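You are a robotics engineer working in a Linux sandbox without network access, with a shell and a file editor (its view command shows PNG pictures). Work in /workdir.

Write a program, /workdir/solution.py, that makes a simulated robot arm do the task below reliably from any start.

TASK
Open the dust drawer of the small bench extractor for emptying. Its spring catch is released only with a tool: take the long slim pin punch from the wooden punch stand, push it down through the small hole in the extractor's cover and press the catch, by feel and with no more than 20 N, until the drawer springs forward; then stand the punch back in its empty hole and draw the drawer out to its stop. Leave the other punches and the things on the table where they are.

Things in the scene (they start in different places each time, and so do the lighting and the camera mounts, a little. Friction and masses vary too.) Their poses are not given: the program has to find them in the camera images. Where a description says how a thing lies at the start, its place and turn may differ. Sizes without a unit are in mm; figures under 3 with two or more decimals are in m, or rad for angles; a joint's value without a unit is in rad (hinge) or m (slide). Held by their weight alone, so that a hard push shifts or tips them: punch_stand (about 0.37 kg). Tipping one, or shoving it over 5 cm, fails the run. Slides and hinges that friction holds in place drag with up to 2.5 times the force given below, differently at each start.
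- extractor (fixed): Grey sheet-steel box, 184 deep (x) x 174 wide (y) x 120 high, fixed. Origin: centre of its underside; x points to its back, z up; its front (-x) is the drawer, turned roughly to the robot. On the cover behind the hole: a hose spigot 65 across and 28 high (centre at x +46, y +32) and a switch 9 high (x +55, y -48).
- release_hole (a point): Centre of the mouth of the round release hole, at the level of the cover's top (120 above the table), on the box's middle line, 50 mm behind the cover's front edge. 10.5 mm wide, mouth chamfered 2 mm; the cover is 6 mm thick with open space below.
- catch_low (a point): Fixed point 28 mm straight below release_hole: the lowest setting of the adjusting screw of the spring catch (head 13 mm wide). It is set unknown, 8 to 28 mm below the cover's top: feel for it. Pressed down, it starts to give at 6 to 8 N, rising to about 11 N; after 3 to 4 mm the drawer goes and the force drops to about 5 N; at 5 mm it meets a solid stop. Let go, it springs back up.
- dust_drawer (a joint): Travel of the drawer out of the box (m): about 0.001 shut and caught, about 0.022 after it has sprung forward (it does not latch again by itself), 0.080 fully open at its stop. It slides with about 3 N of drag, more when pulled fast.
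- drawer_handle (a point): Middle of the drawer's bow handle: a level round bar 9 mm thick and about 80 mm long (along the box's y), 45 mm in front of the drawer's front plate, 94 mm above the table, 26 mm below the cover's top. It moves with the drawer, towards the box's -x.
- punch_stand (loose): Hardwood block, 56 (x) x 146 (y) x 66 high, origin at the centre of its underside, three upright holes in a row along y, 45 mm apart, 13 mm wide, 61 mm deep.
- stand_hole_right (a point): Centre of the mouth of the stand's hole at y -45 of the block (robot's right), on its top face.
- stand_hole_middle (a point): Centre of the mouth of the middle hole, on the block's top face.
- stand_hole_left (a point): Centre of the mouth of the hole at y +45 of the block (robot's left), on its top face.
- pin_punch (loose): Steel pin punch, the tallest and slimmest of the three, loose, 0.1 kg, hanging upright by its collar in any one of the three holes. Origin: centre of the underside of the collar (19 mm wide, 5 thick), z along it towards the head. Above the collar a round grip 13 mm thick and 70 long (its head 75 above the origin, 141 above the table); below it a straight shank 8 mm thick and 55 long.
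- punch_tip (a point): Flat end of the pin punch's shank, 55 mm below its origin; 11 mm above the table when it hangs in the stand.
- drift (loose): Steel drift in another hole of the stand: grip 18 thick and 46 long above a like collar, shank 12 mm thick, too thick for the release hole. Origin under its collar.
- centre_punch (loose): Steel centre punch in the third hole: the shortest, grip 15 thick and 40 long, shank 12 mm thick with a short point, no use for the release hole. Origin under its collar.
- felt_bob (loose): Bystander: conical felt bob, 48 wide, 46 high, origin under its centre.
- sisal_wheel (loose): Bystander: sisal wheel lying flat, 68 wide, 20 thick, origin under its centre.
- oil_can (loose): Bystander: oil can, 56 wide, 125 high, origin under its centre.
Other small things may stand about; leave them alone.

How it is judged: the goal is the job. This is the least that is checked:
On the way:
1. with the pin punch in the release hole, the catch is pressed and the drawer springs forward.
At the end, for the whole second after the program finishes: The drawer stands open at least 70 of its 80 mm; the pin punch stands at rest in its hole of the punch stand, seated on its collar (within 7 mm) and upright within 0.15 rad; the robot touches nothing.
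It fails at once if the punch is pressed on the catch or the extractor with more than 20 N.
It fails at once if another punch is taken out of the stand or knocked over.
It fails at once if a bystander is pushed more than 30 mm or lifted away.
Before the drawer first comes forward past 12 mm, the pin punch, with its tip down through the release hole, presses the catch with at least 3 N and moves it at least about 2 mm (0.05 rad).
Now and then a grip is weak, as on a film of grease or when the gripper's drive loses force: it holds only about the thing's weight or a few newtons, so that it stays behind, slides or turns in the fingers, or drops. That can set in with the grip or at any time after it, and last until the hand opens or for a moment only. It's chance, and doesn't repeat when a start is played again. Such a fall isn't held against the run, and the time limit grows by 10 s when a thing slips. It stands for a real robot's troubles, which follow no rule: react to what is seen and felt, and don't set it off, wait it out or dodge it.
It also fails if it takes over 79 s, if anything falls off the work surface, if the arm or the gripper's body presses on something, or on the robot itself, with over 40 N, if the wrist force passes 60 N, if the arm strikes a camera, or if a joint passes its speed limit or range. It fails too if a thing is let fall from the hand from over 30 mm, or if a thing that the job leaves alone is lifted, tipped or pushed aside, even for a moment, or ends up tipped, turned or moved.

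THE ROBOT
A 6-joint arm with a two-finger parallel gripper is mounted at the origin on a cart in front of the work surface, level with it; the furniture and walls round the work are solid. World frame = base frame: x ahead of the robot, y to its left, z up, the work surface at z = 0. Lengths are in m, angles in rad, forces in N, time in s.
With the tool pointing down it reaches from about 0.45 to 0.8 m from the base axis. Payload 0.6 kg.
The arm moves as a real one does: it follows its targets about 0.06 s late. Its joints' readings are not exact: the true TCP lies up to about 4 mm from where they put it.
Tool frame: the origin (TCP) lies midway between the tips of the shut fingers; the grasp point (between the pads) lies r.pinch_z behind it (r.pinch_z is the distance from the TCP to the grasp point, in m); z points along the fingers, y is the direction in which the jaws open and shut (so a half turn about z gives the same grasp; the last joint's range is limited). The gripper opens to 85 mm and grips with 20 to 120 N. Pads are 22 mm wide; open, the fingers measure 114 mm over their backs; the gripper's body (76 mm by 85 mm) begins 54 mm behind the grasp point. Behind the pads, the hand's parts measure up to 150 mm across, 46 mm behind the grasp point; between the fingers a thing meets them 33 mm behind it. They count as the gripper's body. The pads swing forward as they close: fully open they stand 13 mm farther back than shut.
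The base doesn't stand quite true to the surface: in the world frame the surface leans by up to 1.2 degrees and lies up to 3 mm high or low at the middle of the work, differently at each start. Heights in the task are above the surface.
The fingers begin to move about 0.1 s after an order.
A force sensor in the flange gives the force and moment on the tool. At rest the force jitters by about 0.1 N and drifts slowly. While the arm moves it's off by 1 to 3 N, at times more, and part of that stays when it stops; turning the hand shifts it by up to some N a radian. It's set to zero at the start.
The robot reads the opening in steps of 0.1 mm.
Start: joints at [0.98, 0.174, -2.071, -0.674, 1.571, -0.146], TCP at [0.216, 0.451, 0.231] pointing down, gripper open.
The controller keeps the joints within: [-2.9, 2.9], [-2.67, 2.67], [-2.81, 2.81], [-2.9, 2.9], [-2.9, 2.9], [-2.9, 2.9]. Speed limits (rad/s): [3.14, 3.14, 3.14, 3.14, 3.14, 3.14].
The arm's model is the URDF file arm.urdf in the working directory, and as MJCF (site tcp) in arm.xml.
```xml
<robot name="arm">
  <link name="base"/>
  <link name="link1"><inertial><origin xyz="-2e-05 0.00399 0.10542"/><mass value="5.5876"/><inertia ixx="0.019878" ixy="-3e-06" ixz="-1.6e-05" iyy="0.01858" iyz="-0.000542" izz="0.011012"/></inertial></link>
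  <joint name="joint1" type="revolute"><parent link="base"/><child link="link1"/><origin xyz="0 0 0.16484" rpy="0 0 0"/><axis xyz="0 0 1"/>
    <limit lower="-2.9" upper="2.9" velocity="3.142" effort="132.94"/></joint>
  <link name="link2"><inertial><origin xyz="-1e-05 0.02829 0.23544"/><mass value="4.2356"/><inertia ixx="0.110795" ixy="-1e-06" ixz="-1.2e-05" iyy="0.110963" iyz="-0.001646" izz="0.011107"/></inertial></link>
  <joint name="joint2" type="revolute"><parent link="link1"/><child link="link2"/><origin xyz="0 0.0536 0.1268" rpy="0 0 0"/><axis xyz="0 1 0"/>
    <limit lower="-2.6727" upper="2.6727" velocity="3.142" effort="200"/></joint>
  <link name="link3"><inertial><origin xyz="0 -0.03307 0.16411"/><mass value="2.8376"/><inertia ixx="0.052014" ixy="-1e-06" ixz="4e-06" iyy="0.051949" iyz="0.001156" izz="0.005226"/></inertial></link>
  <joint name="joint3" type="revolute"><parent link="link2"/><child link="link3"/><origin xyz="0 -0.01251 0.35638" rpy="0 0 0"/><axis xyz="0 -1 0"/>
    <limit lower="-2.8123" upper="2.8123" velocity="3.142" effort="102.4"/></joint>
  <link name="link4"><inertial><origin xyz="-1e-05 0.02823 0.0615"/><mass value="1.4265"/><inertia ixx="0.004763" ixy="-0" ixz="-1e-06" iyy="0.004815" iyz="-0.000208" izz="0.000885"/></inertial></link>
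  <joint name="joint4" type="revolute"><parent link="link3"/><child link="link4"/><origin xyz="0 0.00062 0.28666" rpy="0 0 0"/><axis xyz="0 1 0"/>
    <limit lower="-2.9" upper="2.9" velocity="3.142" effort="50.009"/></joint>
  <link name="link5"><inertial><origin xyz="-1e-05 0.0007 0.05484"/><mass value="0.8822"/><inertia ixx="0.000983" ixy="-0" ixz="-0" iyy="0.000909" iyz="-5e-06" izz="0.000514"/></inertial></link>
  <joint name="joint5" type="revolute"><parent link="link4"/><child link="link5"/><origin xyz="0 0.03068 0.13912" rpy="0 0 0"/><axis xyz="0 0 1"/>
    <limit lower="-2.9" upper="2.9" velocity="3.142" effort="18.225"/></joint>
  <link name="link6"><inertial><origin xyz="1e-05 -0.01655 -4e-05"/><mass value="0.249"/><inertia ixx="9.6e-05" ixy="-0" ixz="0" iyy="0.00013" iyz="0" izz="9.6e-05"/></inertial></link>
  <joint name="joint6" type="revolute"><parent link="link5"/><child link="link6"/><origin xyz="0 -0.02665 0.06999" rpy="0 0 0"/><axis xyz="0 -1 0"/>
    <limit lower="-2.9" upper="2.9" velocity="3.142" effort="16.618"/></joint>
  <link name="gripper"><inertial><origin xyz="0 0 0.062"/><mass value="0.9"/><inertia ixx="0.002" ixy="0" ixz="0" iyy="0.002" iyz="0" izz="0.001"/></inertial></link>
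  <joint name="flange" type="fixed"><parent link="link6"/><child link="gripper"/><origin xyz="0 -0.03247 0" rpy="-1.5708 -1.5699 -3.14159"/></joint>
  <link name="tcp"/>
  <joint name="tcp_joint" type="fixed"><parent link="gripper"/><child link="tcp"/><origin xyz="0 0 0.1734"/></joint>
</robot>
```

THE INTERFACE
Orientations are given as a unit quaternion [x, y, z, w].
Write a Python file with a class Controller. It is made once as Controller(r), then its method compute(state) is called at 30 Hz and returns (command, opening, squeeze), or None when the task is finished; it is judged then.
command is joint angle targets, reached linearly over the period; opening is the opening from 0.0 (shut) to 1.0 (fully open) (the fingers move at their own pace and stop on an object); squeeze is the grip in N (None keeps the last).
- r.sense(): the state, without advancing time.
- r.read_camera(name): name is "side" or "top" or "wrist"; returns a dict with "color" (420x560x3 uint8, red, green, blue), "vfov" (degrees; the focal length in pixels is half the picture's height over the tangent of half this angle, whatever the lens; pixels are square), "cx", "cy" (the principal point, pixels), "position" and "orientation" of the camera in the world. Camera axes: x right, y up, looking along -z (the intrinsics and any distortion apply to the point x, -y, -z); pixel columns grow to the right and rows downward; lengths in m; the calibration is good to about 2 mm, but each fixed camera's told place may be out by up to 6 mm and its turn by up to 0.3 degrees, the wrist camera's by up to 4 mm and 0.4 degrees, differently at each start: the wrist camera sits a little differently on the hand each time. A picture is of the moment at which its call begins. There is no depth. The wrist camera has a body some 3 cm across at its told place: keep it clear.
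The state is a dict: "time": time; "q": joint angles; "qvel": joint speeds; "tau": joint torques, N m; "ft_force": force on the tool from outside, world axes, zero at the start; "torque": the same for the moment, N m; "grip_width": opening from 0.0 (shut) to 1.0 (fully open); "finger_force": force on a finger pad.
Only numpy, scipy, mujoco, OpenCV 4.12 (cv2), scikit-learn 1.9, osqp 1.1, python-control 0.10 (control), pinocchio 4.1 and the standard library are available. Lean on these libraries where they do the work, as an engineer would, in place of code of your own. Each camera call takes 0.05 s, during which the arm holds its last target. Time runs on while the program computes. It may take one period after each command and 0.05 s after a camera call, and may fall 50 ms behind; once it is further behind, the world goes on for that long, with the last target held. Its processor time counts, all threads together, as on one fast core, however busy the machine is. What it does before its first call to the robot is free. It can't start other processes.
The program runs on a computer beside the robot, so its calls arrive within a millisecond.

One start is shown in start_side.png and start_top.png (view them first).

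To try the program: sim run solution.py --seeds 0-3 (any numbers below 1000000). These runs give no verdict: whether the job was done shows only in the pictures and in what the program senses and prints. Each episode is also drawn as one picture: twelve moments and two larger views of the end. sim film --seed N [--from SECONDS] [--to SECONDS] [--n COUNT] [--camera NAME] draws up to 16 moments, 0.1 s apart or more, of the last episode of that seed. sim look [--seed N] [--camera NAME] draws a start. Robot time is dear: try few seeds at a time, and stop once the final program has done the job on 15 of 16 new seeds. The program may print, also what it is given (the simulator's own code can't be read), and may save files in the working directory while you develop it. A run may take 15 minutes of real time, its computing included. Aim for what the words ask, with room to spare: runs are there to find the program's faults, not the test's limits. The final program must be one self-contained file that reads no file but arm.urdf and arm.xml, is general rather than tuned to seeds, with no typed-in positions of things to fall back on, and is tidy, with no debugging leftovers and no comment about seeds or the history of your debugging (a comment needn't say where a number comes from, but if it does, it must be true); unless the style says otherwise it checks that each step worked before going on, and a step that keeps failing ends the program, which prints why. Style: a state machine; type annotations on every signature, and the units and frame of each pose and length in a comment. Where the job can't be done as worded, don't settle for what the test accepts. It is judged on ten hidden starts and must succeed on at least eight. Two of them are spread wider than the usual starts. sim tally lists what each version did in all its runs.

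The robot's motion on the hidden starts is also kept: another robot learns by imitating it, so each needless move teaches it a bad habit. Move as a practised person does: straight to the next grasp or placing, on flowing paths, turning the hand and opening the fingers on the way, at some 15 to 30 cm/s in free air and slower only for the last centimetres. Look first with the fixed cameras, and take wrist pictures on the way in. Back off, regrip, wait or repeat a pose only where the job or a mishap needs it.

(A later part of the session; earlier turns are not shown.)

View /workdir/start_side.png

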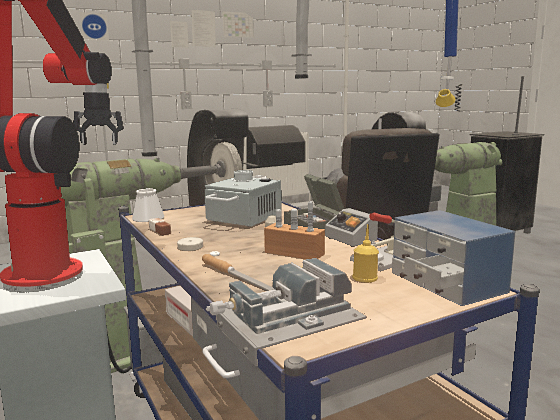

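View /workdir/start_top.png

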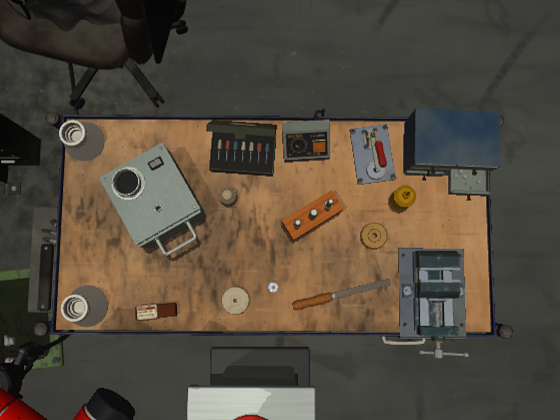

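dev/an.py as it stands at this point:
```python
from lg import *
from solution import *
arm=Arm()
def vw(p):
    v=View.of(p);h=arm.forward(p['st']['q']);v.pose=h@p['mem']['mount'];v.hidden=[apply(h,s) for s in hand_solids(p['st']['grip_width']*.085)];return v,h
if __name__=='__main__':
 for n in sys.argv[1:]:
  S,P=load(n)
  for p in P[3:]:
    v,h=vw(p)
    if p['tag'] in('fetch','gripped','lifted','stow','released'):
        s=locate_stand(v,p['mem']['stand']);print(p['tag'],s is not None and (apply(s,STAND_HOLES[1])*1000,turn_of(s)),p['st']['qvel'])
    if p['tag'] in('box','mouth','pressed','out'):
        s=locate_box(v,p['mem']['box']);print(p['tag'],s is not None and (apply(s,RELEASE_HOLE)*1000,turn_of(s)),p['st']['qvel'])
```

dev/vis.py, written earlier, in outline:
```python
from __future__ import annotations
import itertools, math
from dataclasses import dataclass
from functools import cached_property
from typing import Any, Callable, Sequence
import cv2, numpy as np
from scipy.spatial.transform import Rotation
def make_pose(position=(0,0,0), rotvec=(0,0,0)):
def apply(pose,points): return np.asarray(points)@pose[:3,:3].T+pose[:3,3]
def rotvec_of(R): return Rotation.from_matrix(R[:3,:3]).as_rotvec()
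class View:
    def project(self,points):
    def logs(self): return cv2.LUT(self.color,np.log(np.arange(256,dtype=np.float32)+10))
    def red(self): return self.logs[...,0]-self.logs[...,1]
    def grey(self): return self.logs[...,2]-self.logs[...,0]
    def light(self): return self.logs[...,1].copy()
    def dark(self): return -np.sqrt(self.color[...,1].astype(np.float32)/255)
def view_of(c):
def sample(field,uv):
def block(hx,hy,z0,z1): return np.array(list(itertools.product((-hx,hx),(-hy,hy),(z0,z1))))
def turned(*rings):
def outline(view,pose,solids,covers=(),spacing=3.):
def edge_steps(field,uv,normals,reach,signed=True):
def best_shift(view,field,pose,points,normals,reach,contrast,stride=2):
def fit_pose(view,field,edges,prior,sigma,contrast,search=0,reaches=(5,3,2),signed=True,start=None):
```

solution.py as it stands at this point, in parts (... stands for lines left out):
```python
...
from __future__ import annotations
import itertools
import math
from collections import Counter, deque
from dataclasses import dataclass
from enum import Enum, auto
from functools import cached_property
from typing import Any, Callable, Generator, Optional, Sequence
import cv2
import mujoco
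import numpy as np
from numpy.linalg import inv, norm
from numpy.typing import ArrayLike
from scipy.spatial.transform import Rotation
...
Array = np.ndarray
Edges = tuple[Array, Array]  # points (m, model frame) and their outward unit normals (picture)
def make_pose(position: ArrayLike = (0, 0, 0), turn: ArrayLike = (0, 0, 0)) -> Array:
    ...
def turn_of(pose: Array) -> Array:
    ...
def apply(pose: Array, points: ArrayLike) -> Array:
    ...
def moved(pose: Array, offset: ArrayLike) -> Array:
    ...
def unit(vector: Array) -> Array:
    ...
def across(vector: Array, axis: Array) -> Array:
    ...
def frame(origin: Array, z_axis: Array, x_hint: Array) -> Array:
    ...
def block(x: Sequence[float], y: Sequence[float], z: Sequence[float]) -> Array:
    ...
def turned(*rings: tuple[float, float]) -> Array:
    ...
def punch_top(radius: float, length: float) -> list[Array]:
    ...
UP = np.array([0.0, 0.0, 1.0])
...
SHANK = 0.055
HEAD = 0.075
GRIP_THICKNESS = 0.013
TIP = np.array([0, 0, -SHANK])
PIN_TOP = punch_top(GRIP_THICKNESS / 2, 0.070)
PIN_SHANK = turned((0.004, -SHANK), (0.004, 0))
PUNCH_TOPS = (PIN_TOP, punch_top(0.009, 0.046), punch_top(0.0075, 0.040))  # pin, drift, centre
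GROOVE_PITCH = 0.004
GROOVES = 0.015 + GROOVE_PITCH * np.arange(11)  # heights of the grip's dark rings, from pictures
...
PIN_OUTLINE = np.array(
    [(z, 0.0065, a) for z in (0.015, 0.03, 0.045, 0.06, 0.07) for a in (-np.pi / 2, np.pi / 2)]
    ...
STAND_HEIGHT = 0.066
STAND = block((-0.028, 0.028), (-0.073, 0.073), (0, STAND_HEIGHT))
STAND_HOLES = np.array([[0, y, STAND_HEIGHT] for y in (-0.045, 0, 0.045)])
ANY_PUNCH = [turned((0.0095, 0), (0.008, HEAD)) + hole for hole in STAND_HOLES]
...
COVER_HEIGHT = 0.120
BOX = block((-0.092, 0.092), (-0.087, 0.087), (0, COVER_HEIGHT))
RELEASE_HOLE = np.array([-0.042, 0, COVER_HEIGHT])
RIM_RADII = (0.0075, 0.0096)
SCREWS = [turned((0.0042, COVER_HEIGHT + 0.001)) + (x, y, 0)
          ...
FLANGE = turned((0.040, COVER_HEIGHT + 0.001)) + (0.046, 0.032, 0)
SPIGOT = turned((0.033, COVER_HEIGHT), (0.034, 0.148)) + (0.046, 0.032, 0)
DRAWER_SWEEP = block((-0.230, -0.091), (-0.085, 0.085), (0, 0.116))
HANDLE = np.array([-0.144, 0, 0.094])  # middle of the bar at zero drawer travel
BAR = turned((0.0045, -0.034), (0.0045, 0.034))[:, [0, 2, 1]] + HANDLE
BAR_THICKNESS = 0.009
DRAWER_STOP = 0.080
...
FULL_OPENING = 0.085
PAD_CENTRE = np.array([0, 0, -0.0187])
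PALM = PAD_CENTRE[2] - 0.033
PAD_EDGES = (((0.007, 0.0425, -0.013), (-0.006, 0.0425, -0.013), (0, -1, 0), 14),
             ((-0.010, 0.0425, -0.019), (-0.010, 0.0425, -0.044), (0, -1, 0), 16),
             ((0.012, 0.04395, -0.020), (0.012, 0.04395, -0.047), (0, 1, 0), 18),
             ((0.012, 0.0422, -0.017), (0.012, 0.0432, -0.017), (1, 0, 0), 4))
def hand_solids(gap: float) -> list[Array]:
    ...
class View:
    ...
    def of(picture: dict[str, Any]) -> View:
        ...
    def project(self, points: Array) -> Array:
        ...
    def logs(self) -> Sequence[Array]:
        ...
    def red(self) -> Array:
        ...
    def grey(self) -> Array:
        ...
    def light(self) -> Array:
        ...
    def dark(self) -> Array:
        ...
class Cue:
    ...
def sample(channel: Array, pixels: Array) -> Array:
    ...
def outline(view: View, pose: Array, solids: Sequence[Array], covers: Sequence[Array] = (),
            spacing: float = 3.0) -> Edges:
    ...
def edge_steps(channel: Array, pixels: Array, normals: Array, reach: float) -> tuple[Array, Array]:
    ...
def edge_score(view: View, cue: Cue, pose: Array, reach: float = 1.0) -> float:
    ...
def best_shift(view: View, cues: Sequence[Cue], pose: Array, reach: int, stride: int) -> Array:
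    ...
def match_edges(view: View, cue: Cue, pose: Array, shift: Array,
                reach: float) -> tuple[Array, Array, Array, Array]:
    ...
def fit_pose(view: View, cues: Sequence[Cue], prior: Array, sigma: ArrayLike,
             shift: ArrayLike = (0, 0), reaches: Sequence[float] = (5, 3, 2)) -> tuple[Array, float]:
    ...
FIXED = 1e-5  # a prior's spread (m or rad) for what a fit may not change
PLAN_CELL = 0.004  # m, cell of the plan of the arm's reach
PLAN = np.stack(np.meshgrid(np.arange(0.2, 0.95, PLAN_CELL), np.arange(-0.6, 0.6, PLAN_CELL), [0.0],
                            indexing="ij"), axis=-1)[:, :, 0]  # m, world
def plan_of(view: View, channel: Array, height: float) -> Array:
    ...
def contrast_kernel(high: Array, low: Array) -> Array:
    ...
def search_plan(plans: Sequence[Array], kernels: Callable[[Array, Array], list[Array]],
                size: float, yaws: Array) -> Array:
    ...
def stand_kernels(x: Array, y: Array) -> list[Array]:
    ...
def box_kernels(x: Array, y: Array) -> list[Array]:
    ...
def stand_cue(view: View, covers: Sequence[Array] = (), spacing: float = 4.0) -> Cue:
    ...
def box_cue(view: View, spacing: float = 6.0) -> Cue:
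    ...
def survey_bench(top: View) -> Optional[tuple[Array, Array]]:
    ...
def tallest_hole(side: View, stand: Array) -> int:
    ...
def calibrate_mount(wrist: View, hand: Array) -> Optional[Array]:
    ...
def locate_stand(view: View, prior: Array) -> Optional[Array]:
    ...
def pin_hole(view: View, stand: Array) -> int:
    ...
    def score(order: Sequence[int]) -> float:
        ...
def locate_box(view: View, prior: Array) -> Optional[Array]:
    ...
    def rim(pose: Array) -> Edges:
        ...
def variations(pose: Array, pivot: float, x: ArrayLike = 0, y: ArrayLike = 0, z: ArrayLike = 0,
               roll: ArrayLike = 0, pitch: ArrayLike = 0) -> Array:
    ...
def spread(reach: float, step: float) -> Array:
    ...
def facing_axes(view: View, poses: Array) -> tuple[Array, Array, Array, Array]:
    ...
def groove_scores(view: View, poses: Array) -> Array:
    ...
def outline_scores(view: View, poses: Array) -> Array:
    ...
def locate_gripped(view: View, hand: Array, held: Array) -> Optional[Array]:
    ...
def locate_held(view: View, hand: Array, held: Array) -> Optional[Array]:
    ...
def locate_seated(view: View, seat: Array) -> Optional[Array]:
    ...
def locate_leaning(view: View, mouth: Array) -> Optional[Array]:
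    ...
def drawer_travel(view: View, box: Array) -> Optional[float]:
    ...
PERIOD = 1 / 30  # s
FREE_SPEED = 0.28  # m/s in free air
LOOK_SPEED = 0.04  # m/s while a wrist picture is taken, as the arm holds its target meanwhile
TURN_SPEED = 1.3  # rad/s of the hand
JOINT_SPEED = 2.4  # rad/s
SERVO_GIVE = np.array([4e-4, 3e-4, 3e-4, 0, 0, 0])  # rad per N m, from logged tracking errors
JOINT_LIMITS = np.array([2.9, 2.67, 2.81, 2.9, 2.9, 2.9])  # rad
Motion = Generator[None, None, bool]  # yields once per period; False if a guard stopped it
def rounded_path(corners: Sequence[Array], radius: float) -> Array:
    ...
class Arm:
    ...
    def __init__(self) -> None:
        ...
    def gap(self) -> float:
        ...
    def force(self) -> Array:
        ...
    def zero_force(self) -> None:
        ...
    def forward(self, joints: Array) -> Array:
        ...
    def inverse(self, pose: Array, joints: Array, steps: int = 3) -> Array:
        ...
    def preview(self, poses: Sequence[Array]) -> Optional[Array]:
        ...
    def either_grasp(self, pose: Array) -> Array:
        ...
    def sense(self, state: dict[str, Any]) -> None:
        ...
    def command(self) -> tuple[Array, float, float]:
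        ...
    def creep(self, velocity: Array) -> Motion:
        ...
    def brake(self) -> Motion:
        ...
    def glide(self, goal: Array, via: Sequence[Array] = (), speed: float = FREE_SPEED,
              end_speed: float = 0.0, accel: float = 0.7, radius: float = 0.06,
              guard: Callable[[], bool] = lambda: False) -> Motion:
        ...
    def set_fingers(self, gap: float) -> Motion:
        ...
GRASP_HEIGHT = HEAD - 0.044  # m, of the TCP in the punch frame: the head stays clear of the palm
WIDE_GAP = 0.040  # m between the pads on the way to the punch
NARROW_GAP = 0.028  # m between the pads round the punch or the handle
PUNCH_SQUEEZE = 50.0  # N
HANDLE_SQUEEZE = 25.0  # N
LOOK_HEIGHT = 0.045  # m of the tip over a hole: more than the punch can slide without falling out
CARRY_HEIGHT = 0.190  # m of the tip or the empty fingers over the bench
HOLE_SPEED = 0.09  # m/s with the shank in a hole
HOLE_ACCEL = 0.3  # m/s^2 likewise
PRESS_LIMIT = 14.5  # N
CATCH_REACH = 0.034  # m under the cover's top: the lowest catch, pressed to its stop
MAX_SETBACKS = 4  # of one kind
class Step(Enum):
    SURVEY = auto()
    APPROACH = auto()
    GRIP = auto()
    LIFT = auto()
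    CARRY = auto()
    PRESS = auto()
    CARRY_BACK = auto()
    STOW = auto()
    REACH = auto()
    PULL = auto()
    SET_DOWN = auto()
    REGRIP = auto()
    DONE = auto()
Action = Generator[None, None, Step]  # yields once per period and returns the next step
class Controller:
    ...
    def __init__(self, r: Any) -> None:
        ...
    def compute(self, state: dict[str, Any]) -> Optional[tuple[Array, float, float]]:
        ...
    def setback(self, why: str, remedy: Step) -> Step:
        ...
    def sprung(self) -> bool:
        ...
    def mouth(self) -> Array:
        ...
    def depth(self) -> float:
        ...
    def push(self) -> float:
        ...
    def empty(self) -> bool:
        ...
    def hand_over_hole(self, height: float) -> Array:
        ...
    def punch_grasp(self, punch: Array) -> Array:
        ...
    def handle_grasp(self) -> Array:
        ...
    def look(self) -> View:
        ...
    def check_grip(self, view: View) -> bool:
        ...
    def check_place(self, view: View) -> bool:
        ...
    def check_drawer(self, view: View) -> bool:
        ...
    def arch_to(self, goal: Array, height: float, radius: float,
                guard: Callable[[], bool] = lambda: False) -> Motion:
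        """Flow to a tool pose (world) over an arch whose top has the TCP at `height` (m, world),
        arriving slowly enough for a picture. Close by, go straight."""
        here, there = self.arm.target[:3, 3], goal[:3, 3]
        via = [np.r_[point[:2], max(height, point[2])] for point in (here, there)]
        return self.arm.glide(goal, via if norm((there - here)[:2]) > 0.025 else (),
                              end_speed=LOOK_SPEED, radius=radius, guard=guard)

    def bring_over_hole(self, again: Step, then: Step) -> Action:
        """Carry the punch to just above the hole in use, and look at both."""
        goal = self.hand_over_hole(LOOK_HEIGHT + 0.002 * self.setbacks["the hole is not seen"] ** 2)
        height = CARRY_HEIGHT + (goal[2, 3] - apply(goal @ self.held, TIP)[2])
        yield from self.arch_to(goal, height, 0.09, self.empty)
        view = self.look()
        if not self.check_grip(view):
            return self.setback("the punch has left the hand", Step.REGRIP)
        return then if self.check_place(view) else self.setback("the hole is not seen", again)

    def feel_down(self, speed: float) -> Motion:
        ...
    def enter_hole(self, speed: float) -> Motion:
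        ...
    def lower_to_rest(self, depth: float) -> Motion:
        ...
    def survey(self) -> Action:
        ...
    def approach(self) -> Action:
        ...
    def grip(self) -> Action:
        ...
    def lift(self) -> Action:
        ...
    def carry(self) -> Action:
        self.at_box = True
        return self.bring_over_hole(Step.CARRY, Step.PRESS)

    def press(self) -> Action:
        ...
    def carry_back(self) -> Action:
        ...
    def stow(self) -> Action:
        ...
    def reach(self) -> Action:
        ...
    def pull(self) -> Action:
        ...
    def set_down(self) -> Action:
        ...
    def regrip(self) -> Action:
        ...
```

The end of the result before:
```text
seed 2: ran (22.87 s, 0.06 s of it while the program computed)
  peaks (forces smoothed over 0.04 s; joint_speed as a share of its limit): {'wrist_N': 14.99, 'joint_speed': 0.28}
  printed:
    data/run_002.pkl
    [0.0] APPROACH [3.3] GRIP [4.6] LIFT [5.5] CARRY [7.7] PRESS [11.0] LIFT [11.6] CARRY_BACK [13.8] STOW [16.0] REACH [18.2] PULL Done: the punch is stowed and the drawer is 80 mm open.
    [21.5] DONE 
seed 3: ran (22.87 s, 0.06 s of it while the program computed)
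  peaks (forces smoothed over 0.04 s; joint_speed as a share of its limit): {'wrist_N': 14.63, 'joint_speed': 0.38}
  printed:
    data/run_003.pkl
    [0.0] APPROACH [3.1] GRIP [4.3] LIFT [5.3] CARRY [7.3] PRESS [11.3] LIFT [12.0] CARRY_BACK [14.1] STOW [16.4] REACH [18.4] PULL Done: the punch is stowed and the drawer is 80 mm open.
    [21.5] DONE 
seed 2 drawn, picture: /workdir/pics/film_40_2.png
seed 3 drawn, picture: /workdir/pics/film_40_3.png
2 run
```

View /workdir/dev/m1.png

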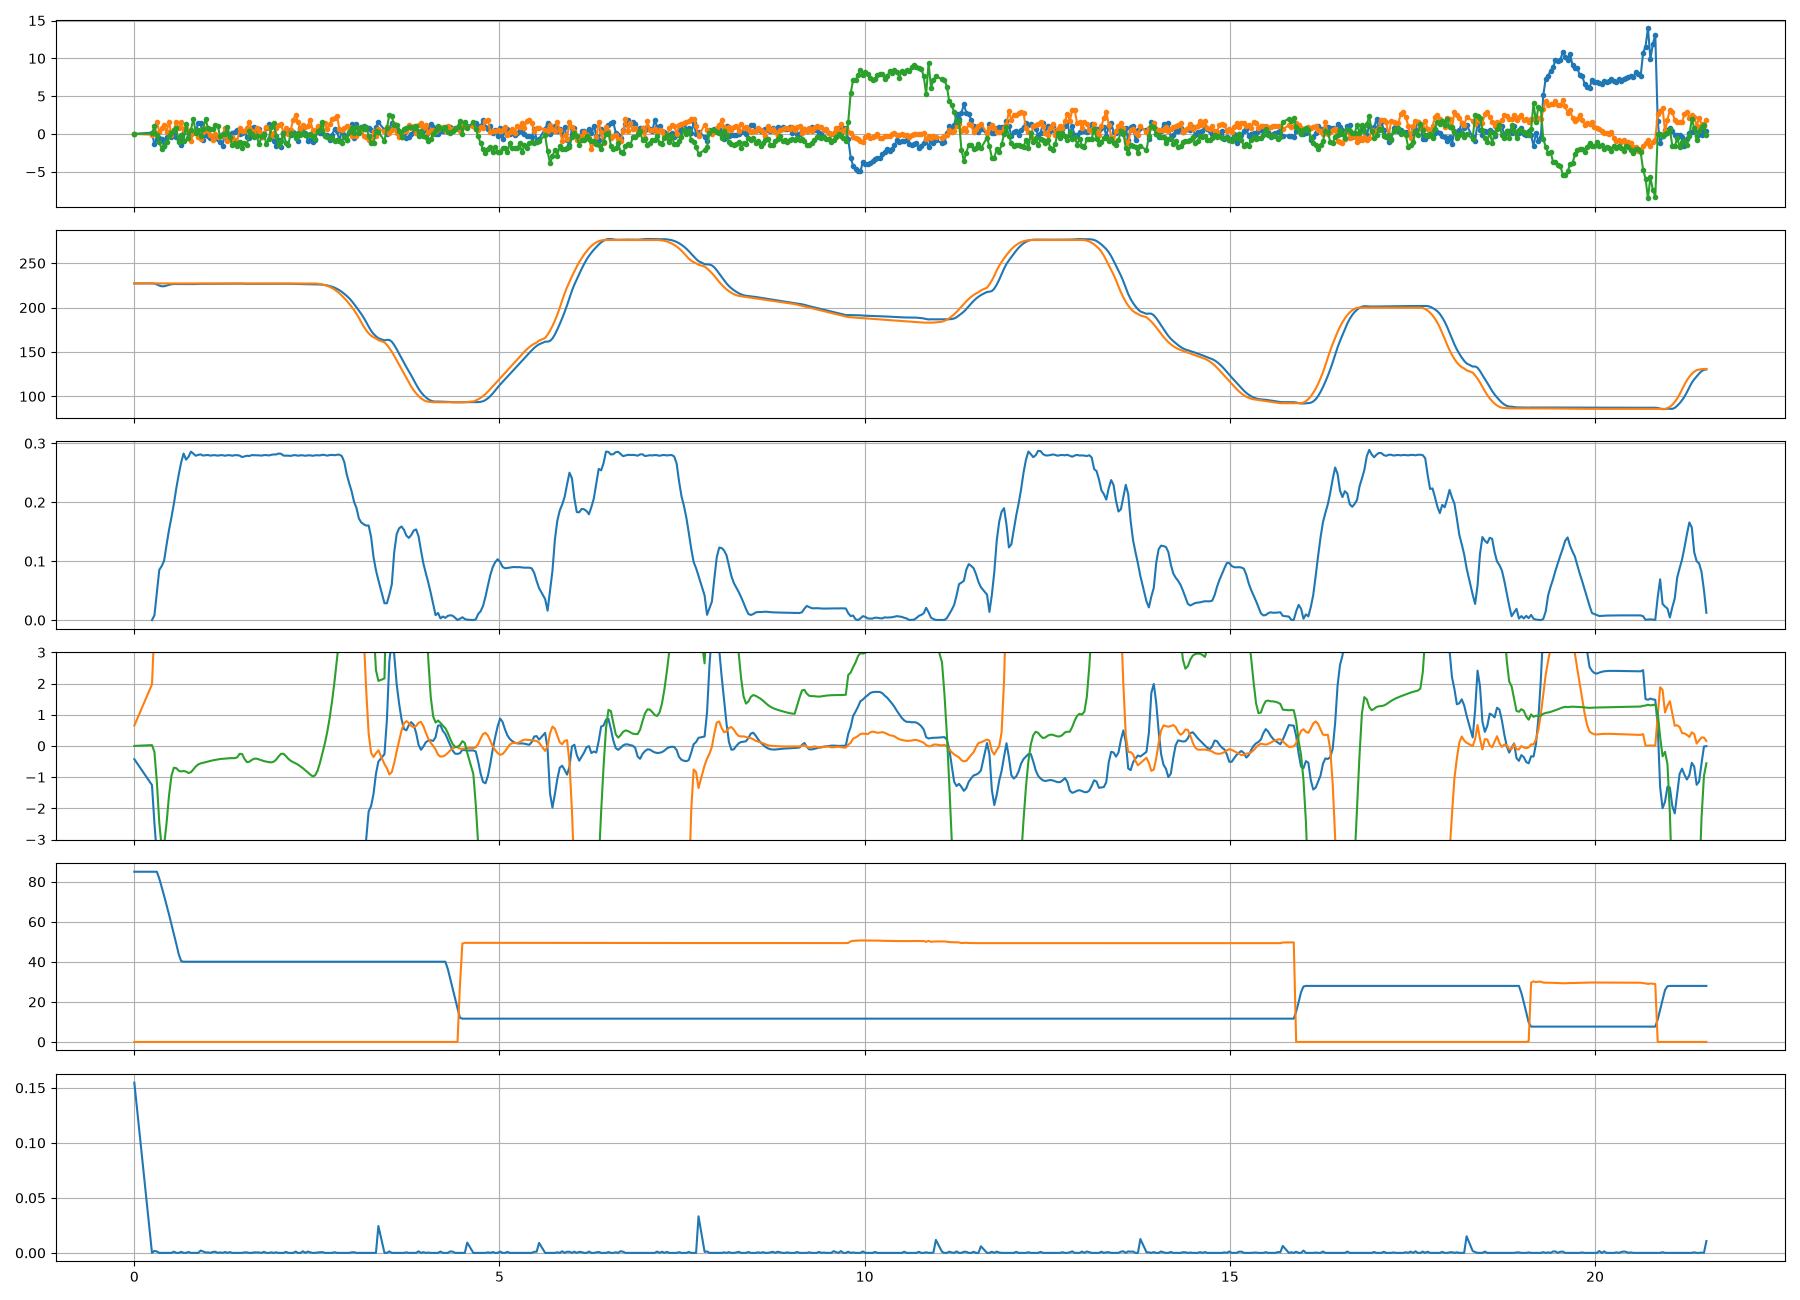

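```bash
cd /workdir; sim run dev/wrap.py --seeds 4-15 | grep -v "drawn\|printed" | sed 's/peaks (forces.*limit)//'
```

```text
seed 4: ran (22.52 s)
  : {'wrist_N': 16.83, 'joint_speed': 0.42}
    data/run_007.pkl
    [0.0] APPROACH [3.0] GRIP [4.1] LIFT [5.1] CARRY [7.3] PRESS [10.7] LIFT [11.3] CARRY_BACK [13.6] STOW [15.8] REACH [18.0] PULL Done: the punch is stowed and the drawer is 80 mm open.
    [21.2] DONE 
seed 5: ran (20.18 s)
  : {'wrist_N': 16.64, 'joint_speed': 0.4}
    data/run_006.pkl
    [0.0] APPROACH [2.6] GRIP [3.8] LIFT [4.8] CARRY [6.4] PRESS [9.7] LIFT [10.4] CARRY_BACK [12.0] STOW [14.3] REACH [15.8] PULL Done: the punch is stowed and the drawer is 80 mm open.
    [18.8] DONE 
seed 6: ran (22.44 s, 0.06 s of it while the program computed)
  : {'wrist_N': 12.51, 'joint_speed': 0.33}
    data/run_005.pkl
    [0.0] APPROACH [3.4] GRIP [4.6] LIFT [5.5] CARRY [7.7] PRESS [10.7] LIFT [11.3] CARRY_BACK [13.5] STOW [15.7] REACH [17.9] PULL Done: the punch is stowed and the drawer is 80 mm open.
    [21.1] DONE 
seed 7: ran (24.44 s, 0.06 s of it while the program computed)
  : {'wrist_N': 17.31, 'joint_speed': 0.34}
    data/run_004.pkl
    [0.0] APPROACH [3.5] GRIP [4.7] LIFT [5.7] CARRY [8.2] PRESS [11.9] LIFT [12.6] CARRY_BACK [15.1] STOW [17.3] REACH [19.8] PULL Done: the punch is stowed and the drawer is 80 mm open.
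    [23.1] DONE 
seed 8: ran (21.3 s, 0.05 s of it while the program computed)
  : {'wrist_N': 19.55, 'joint_speed': 0.31}
    data/run_008.pkl
    [0.0] APPROACH [2.8] GRIP [4.0] LIFT [5.0] CARRY [7.0] PRESS [10.0] LIFT [10.5] CARRY_BACK [12.6] STOW [14.8] REACH [16.7] PULL Done: the punch is stowed and the drawer is 80 mm open.
    [19.9] DONE 
seed 9: ran (21.93 s, 0.05 s of it while the program computed)
  : {'wrist_N': 21.57, 'joint_speed': 0.36}
    data/run_009.pkl
    [0.0] APPROACH [2.5] GRIP [4.1] LIFT [5.1] CARRY [7.2] PRESS [10.5] LIFT [11.1] CARRY_BACK [13.2] STOW [15.5] REACH [17.3] PULL Done: the punch is stowed and the drawer is 81 mm open.
    [20.6] DONE 
seed 10: ran (20.23 s, 0.05 s of it while the program computed)
  : {'wrist_N': 14.33, 'joint_speed': 0.35}
    data/run_010.pkl
    [0.0] APPROACH [2.5] GRIP [3.7] LIFT [4.7] CARRY [6.2] PRESS [9.7] LIFT [10.3] CARRY_BACK [11.9] STOW [14.3] REACH [15.7] PULL Done: the punch is stowed and the drawer is 80 mm open.
    [18.9] DONE 
seed 11: ran (23.4 s, 0.05 s of it while the program computed)
  : {'wrist_N': 13.83, 'joint_speed': 0.37}
    data/run_011.pkl
    [0.0] APPROACH [3.2] GRIP [4.5] LIFT [5.4] CARRY [7.5] PRESS [11.3] LIFT [12.1] CARRY_BACK [14.2] STOW [16.5] REACH [18.7] PULL Done: the punch is stowed and the drawer is 80 mm open.
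    [22.1] DONE 
seed 12: ran (21.78 s)
  : {'wrist_N': 18.08, 'joint_speed': 0.39}
    data/run_012.pkl
    [0.0] APPROACH [2.9] GRIP [4.0] LIFT [5.0] CARRY [6.9] PRESS [10.4] LIFT [11.1] CARRY_BACK [13.0] STOW [15.2] REACH [17.2] PULL Done: the punch is stowed and the drawer is 79 mm open.
    [20.4] DONE 
seed 13: ran (22.67 s, 0.05 s of it while the program computed)
  : {'wrist_N': 12.46, 'joint_speed': 0.4}
    data/run_013.pkl
    [0.0] APPROACH [2.9] GRIP [4.1] LIFT [5.1] CARRY [7.2] PRESS [11.1] LIFT [11.8] CARRY_BACK [13.9] STOW [16.2] REACH [18.2] PULL Done: the punch is stowed and the drawer is 80 mm open.
    [21.3] DONE 
seed 14: ran (21.28 s)
  : {'wrist_N': 20.32, 'joint_speed': 0.34}
    data/run_014.pkl
    [0.0] APPROACH [2.9] GRIP [4.1] LIFT [5.0] CARRY [7.0] PRESS [10.2] LIFT [10.8] CARRY_BACK [12.8] STOW [15.0] REACH [16.8] PULL Done: the punch is stowed and the drawer is 80 mm open.
    [19.9] DONE 
seed 15: ran (23.08 s)
  : {'wrist_N': 17.19, 'joint_speed': 0.37}
    data/run_015.pkl
    [0.0] APPROACH [2.9] GRIP [4.1] LIFT [5.1] CARRY [7.5] PRESS [11.0] LIFT [11.6] CARRY_BACK [14.1] STOW [16.3] REACH [18.6] PULL Done: the punch is stowed and the drawer is 80 mm open.
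    [21.7] DONE 
12 run
```

```bash
cd /workdir; cat > dev/mg.py <<'E'
from an import *
import solution
for n in sys.argv[1:]:
  S,P=load(n);F=np.array([s['ft_force']-s['tare'] for s in S]);st=np.array([s['step'] for s in S]);ff=np.array([s['finger_force'] for s in S])
  pk={k:np.linalg.norm(F[st==k],axis=1).max().round(1).item() for k in ('GRIP','PRESS','LIFT','STOW','PULL') if (st==k).any()}
  hold=np.isin(st,['LIFT','CARRY','PRESS','CARRY_BACK']);o=[]
  s0=None
  for i,p in enumerate(P[3:],3):
    v,h=vw(p);m=p['mem'];nx=P[i+1]['mem'] if i+1<len(P) else m
    if p['tag']=='approach':
        s0=nx['stand'];seat=s0@make_pose(STAND_HOLES[nx['hole']]);o+=['hole',m['hole'],nx['hole'],'off',((inv(seat)@nx['punch'])[:2,3]*1000).round(1),'sc',(outline_scores(v,nx['punch'][None])+.3*groove_scores(v,nx['punch'][None])).round(2)]
    if p['tag']=='grip': o+=['held',(apply(nx['held'],TIP)*1000).round(1),groove_scores(v,(h@nx['held'])[None]).round(2)]
    if p['tag']=='stow': s=locate_stand(v,m['stand']);o+=['moved',((s-s0)[:3,3]*1000).round(1),'seat',(apply(inv(s)@h@m['held'],[0,0,0])-STAND_HOLES[m['hole']]).round(4)*1000,'cd',round(m['catch_depth']*1000,1)]
    if p['tag']=='press': o+=['trav',round(nx['travel']*1000,1)]
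  print(n,*pk.values(),'ff',ff[hold].min().round(),*o)
E
python dev/mg.py $(seq 2 15); python dev/lg.py 9 9 21
```

View /workdir/dev/m1.png

```bash
cd /workdir; cp $(ls -t pics/film_*_9.png | head -1) dev/m2.png
```

View /workdir/dev/m2.png

```text
2 2.6 11.0 9.1 3.4 11.7 ff 49.0 hole 1 1 off [-0.1 -0.2] sc [1.04] held [ 0.3  0.  86.1] [0.84] trav 10.5 moved [-0.4  0.3  0.2] seat [ 0.9 -0.2 -0.3] cd 17.3
3 4.6 12.7 9.3 9.1 11.0 ff 49.0 hole 2 2 off [-0.7  1.3] sc [0.93] held [ 0.2  0.  86.3] [0.82] trav 15.0 moved [ 0.   0.8 -0.2] seat [ 0.9 -1.6  0.2] cd 27.1
4 4.1 11.8 9.5 4.0 12.2 ff 49.0 hole 0 0 off [-0.7  0.1] sc [0.99] held [ 0.6  0.  86. ] [0.86] trav 13.0 moved [-0.5  0.6  0.1] seat [ 0.7 -0.9 -0.2] cd 24.0
5 3.5 14.4 10.9 4.9 9.6 ff 49.0 hole 0 0 off [0.5 0.2] sc [1.02] held [ 0.6  0.  86.1] [0.89] trav 18.0 moved [-0.7  0.6 -0.1] seat [ 0.5 -0.6  0.2] cd 9.2
6 2.4 13.4 9.3 3.9 12.4 ff 49.0 hole 2 2 off [-0.5 -0.3] sc [1.01] held [ 1.1  0.  86.4] [0.77] trav 11.1 moved [-0.3  0.1 -2.2] seat [0.9 0.3 5.8] cd 18.2
7 4.1 11.8 8.6 10.5 13.6 ff 49.0 hole 1 1 off [0.2 1. ] sc [1.] held [ 0.   0.  86.6] [0.69] trav 10.0 moved [-0.5  0.5 -0.1] seat [ 0.7 -2.1 -0. ] cd 16.5
8 2.7 10.6 8.3 4.7 14.6 ff 49.0 hole 1 1 off [0.2 0.8] sc [1.] held [-0.2  0.  86.4] [0.9] trav 9.5 moved [-0.6  0.4  0.6] seat [ 0.9 -0.8 -0.6] cd 11.5
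9 2.7 11.5 9.0 5.4 15.3 ff 49.0 hole 2 0 off [0.4 1. ] sc [1.08] held [-1.1  0.  86.5] [0.69] trav 12.0 moved [ 0.4 -0.1  0.6] seat [ 0.9 -0.2 -0.7] cd 15.4
10 3.3 12.0 9.5 5.9 10.8 ff 49.0 hole 2 2 off [ 0.1 -0.1] sc [1.] held [ 0.5  0.  86.5] [0.78] trav 16.1 moved [-0.7 -0.  -0.7] seat [ 1.3 -0.2  0.6] cd 18.3
11 2.5 12.0 8.3 4.6 11.2 ff 49.0 hole 1 1 off [0.2 1.6] sc [0.99] held [-0.5  0.  85.9] [0.86] trav 11.0 moved [-0.6  0.3  0.7] seat [ 0.4 -1.1 -0.8] cd 25.6
12 4.4 9.7 8.3 4.9 12.7 ff 49.0 hole 1 1 off [-0.4  2.2] sc [1.] held [-0.9  0.  86.5] [0.87] trav 9.0 moved [-0.4  0.4 -0.1] seat [ 0.2 -1.   0.1] cd 22.9
13 3.6 12.6 9.5 4.1 11.0 ff 49.0 hole 0 0 off [ 0.3 -0.2] sc [1.01] held [ 0.7  0.  86.4] [0.85] trav 18.0 moved [-0.6  0.2  0.1] seat [ 0.8 -0.1  0.1] cd 27.1
14 4.8 12.2 9.3 4.6 13.5 ff 49.0 hole 2 2 off [-0.3  1.5] sc [1.03] held [-0.3  0.  86.2] [0.79] trav 14.0 moved [ 0.   0.2 -0.6] seat [ 0.5 -0.9  0.7] cd 15.8
15 5.5 13.4 9.3 3.9 12.6 ff 49.0 hole 0 0 off [-0.4  0.3] sc [1.] held [ 0.7  0.  86.7] [0.77] trav 12.0 moved [-0.3  1.1  0.7] seat [ 0.4 -1.1 -0.5] cd 18.3
```

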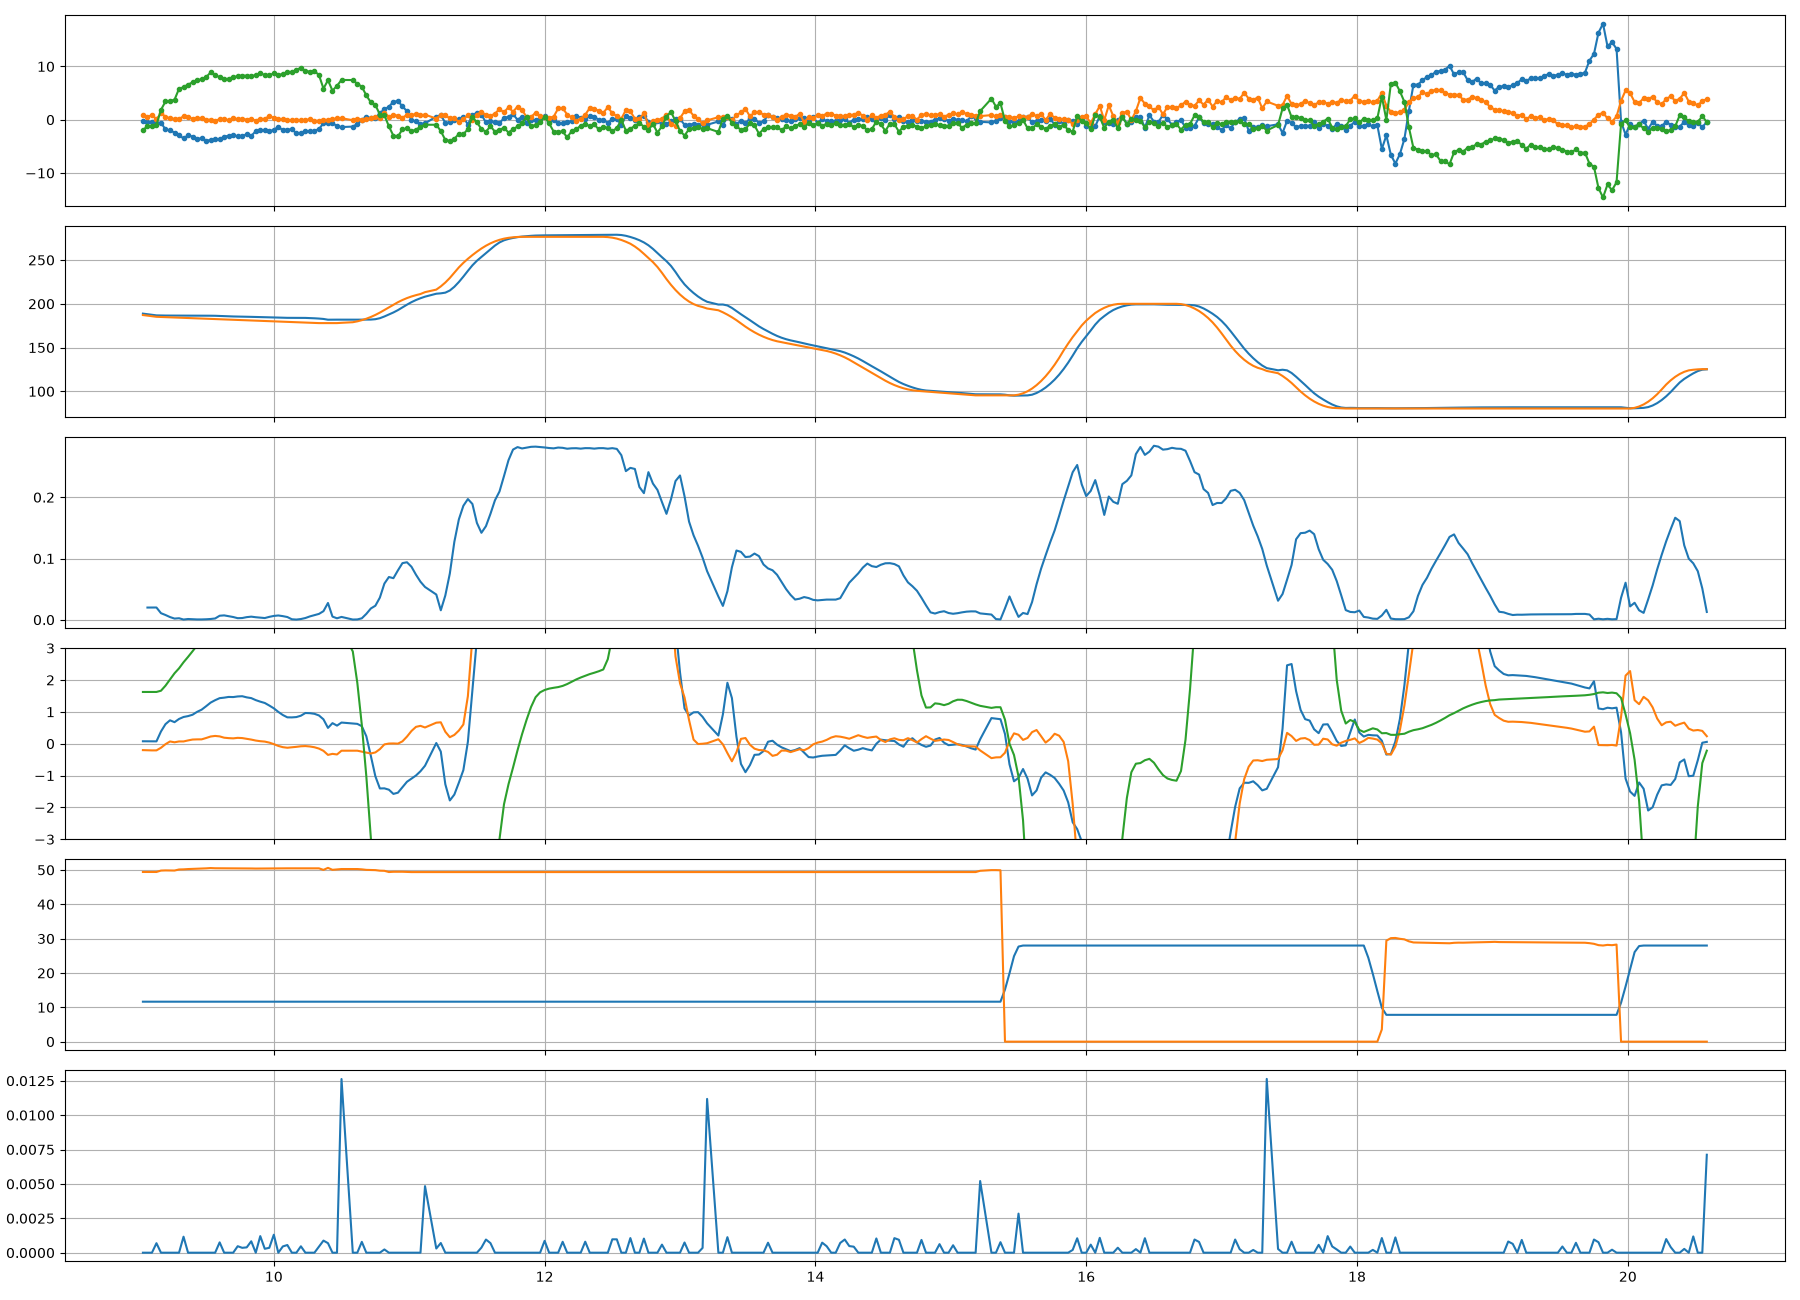

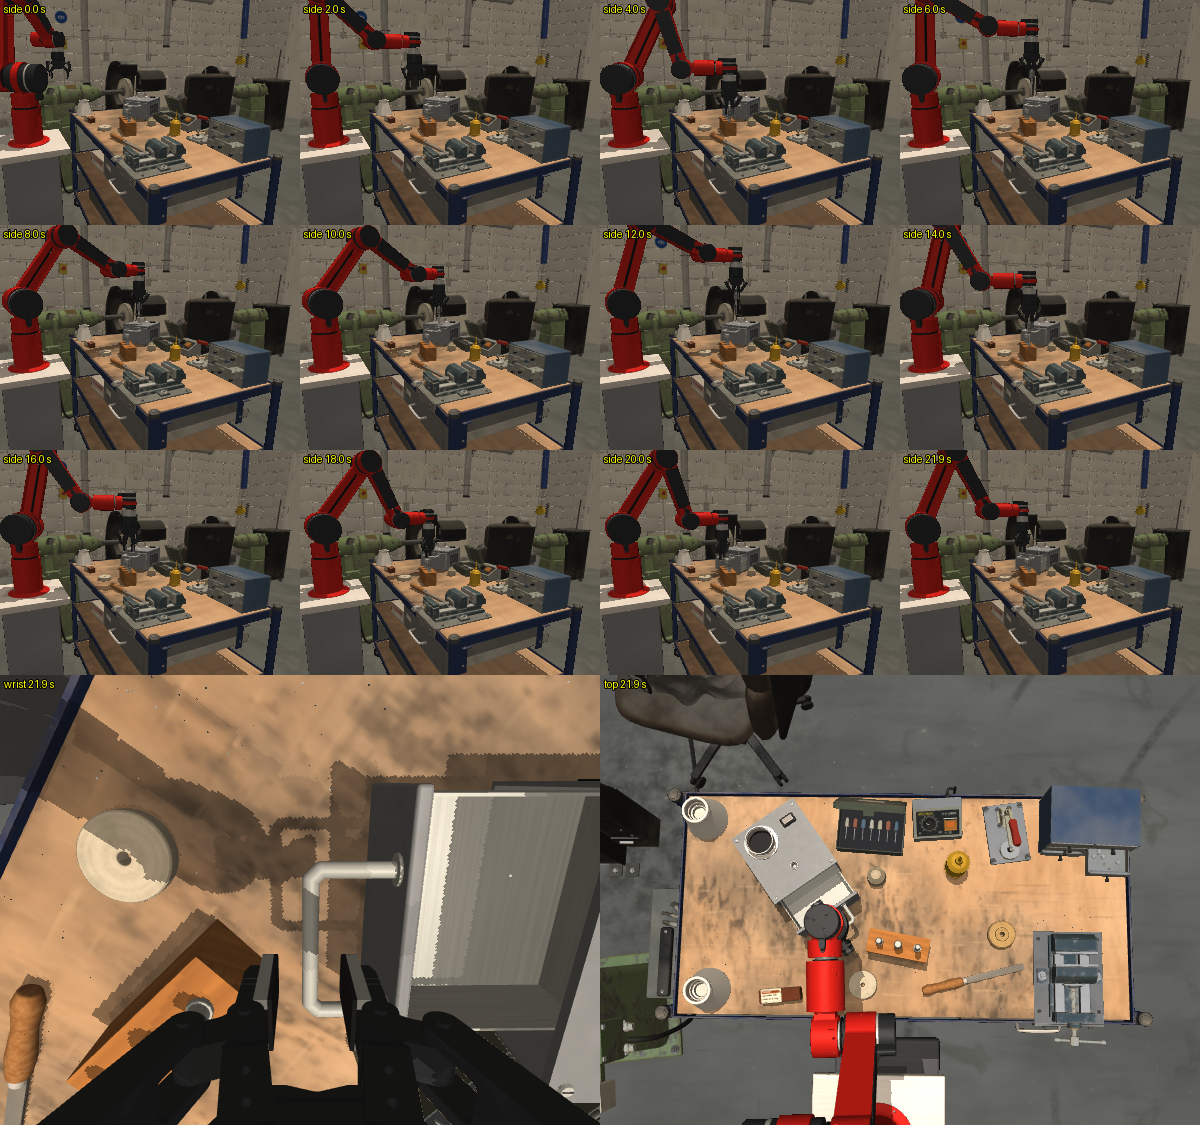

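```bash
cd /workdir; cat > dev/sv.py <<'E'
from an import *
from vis import draw
ims=[]
for n in sys.argv[1:]:
  S,P=load(n)
  for i,p in enumerate(P[3:],3):
    m=p['mem']
    if p['tag'] in('approach','grip','stow') or (p['tag']=='bring_over_hole' and not m['at_box']):
        v,h=vw(p);s=locate_stand(v,m['stand']);print(n,p['tag'],(apply(s,STAND_HOLES[1])*1000).round(1),turn_of(s))
        if p['tag'] in ('approach','bring_over_hole'): ims.append(draw(v,(220,30,340,350),3,[(apply(s,stand_cue(v).edges(s)[0]),(0,0,255)),(apply(s,np.vstack([turned((.0065,0))+k for k in STAND_HOLES])),(0,255,0))]))
grid(ims,6)
E
python dev/sv.py 6 7 12
```

View /workdir/dev/m0.png

```text
6 approach [554.1 -34.1  67. ] [-0.0001 -0.0008  0.4352]
6 grip [553.6 -34.3  64.6] [ 0.0029 -0.0033  0.4332]
6 bring_over_hole [555.2 -33.2  72.7] [ 0.0009 -0.001   0.4521]
6 stow [553.7 -34.2  64.8] [ 0.0034 -0.0033  0.4346]
7 approach [ 493.6 -140.6   68.9] [-0.0006  0.0008  0.4924]
7 grip [ 493.  -139.9   68.8] [-0.0021  0.0015  0.4932]
7 bring_over_hole [ 494.  -141.    69.1] [-0.0008  0.0008  0.4928]
7 stow [ 493.  -139.9   68.8] [-0.0034  0.0008  0.4926]
12 approach [586.8 -32.8  65.3] [-0.003   0.0007  0.5092]
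12 grip [586.1 -32.   65.2] [-0.0089 -0.0014  0.5079]
12 bring_over_hole [586.8 -32.5  65.4] [-0.0054  0.0001  0.5082]
12 stow [586.2 -32.   65.2] [-0.0097 -0.0011  0.509 ]
```

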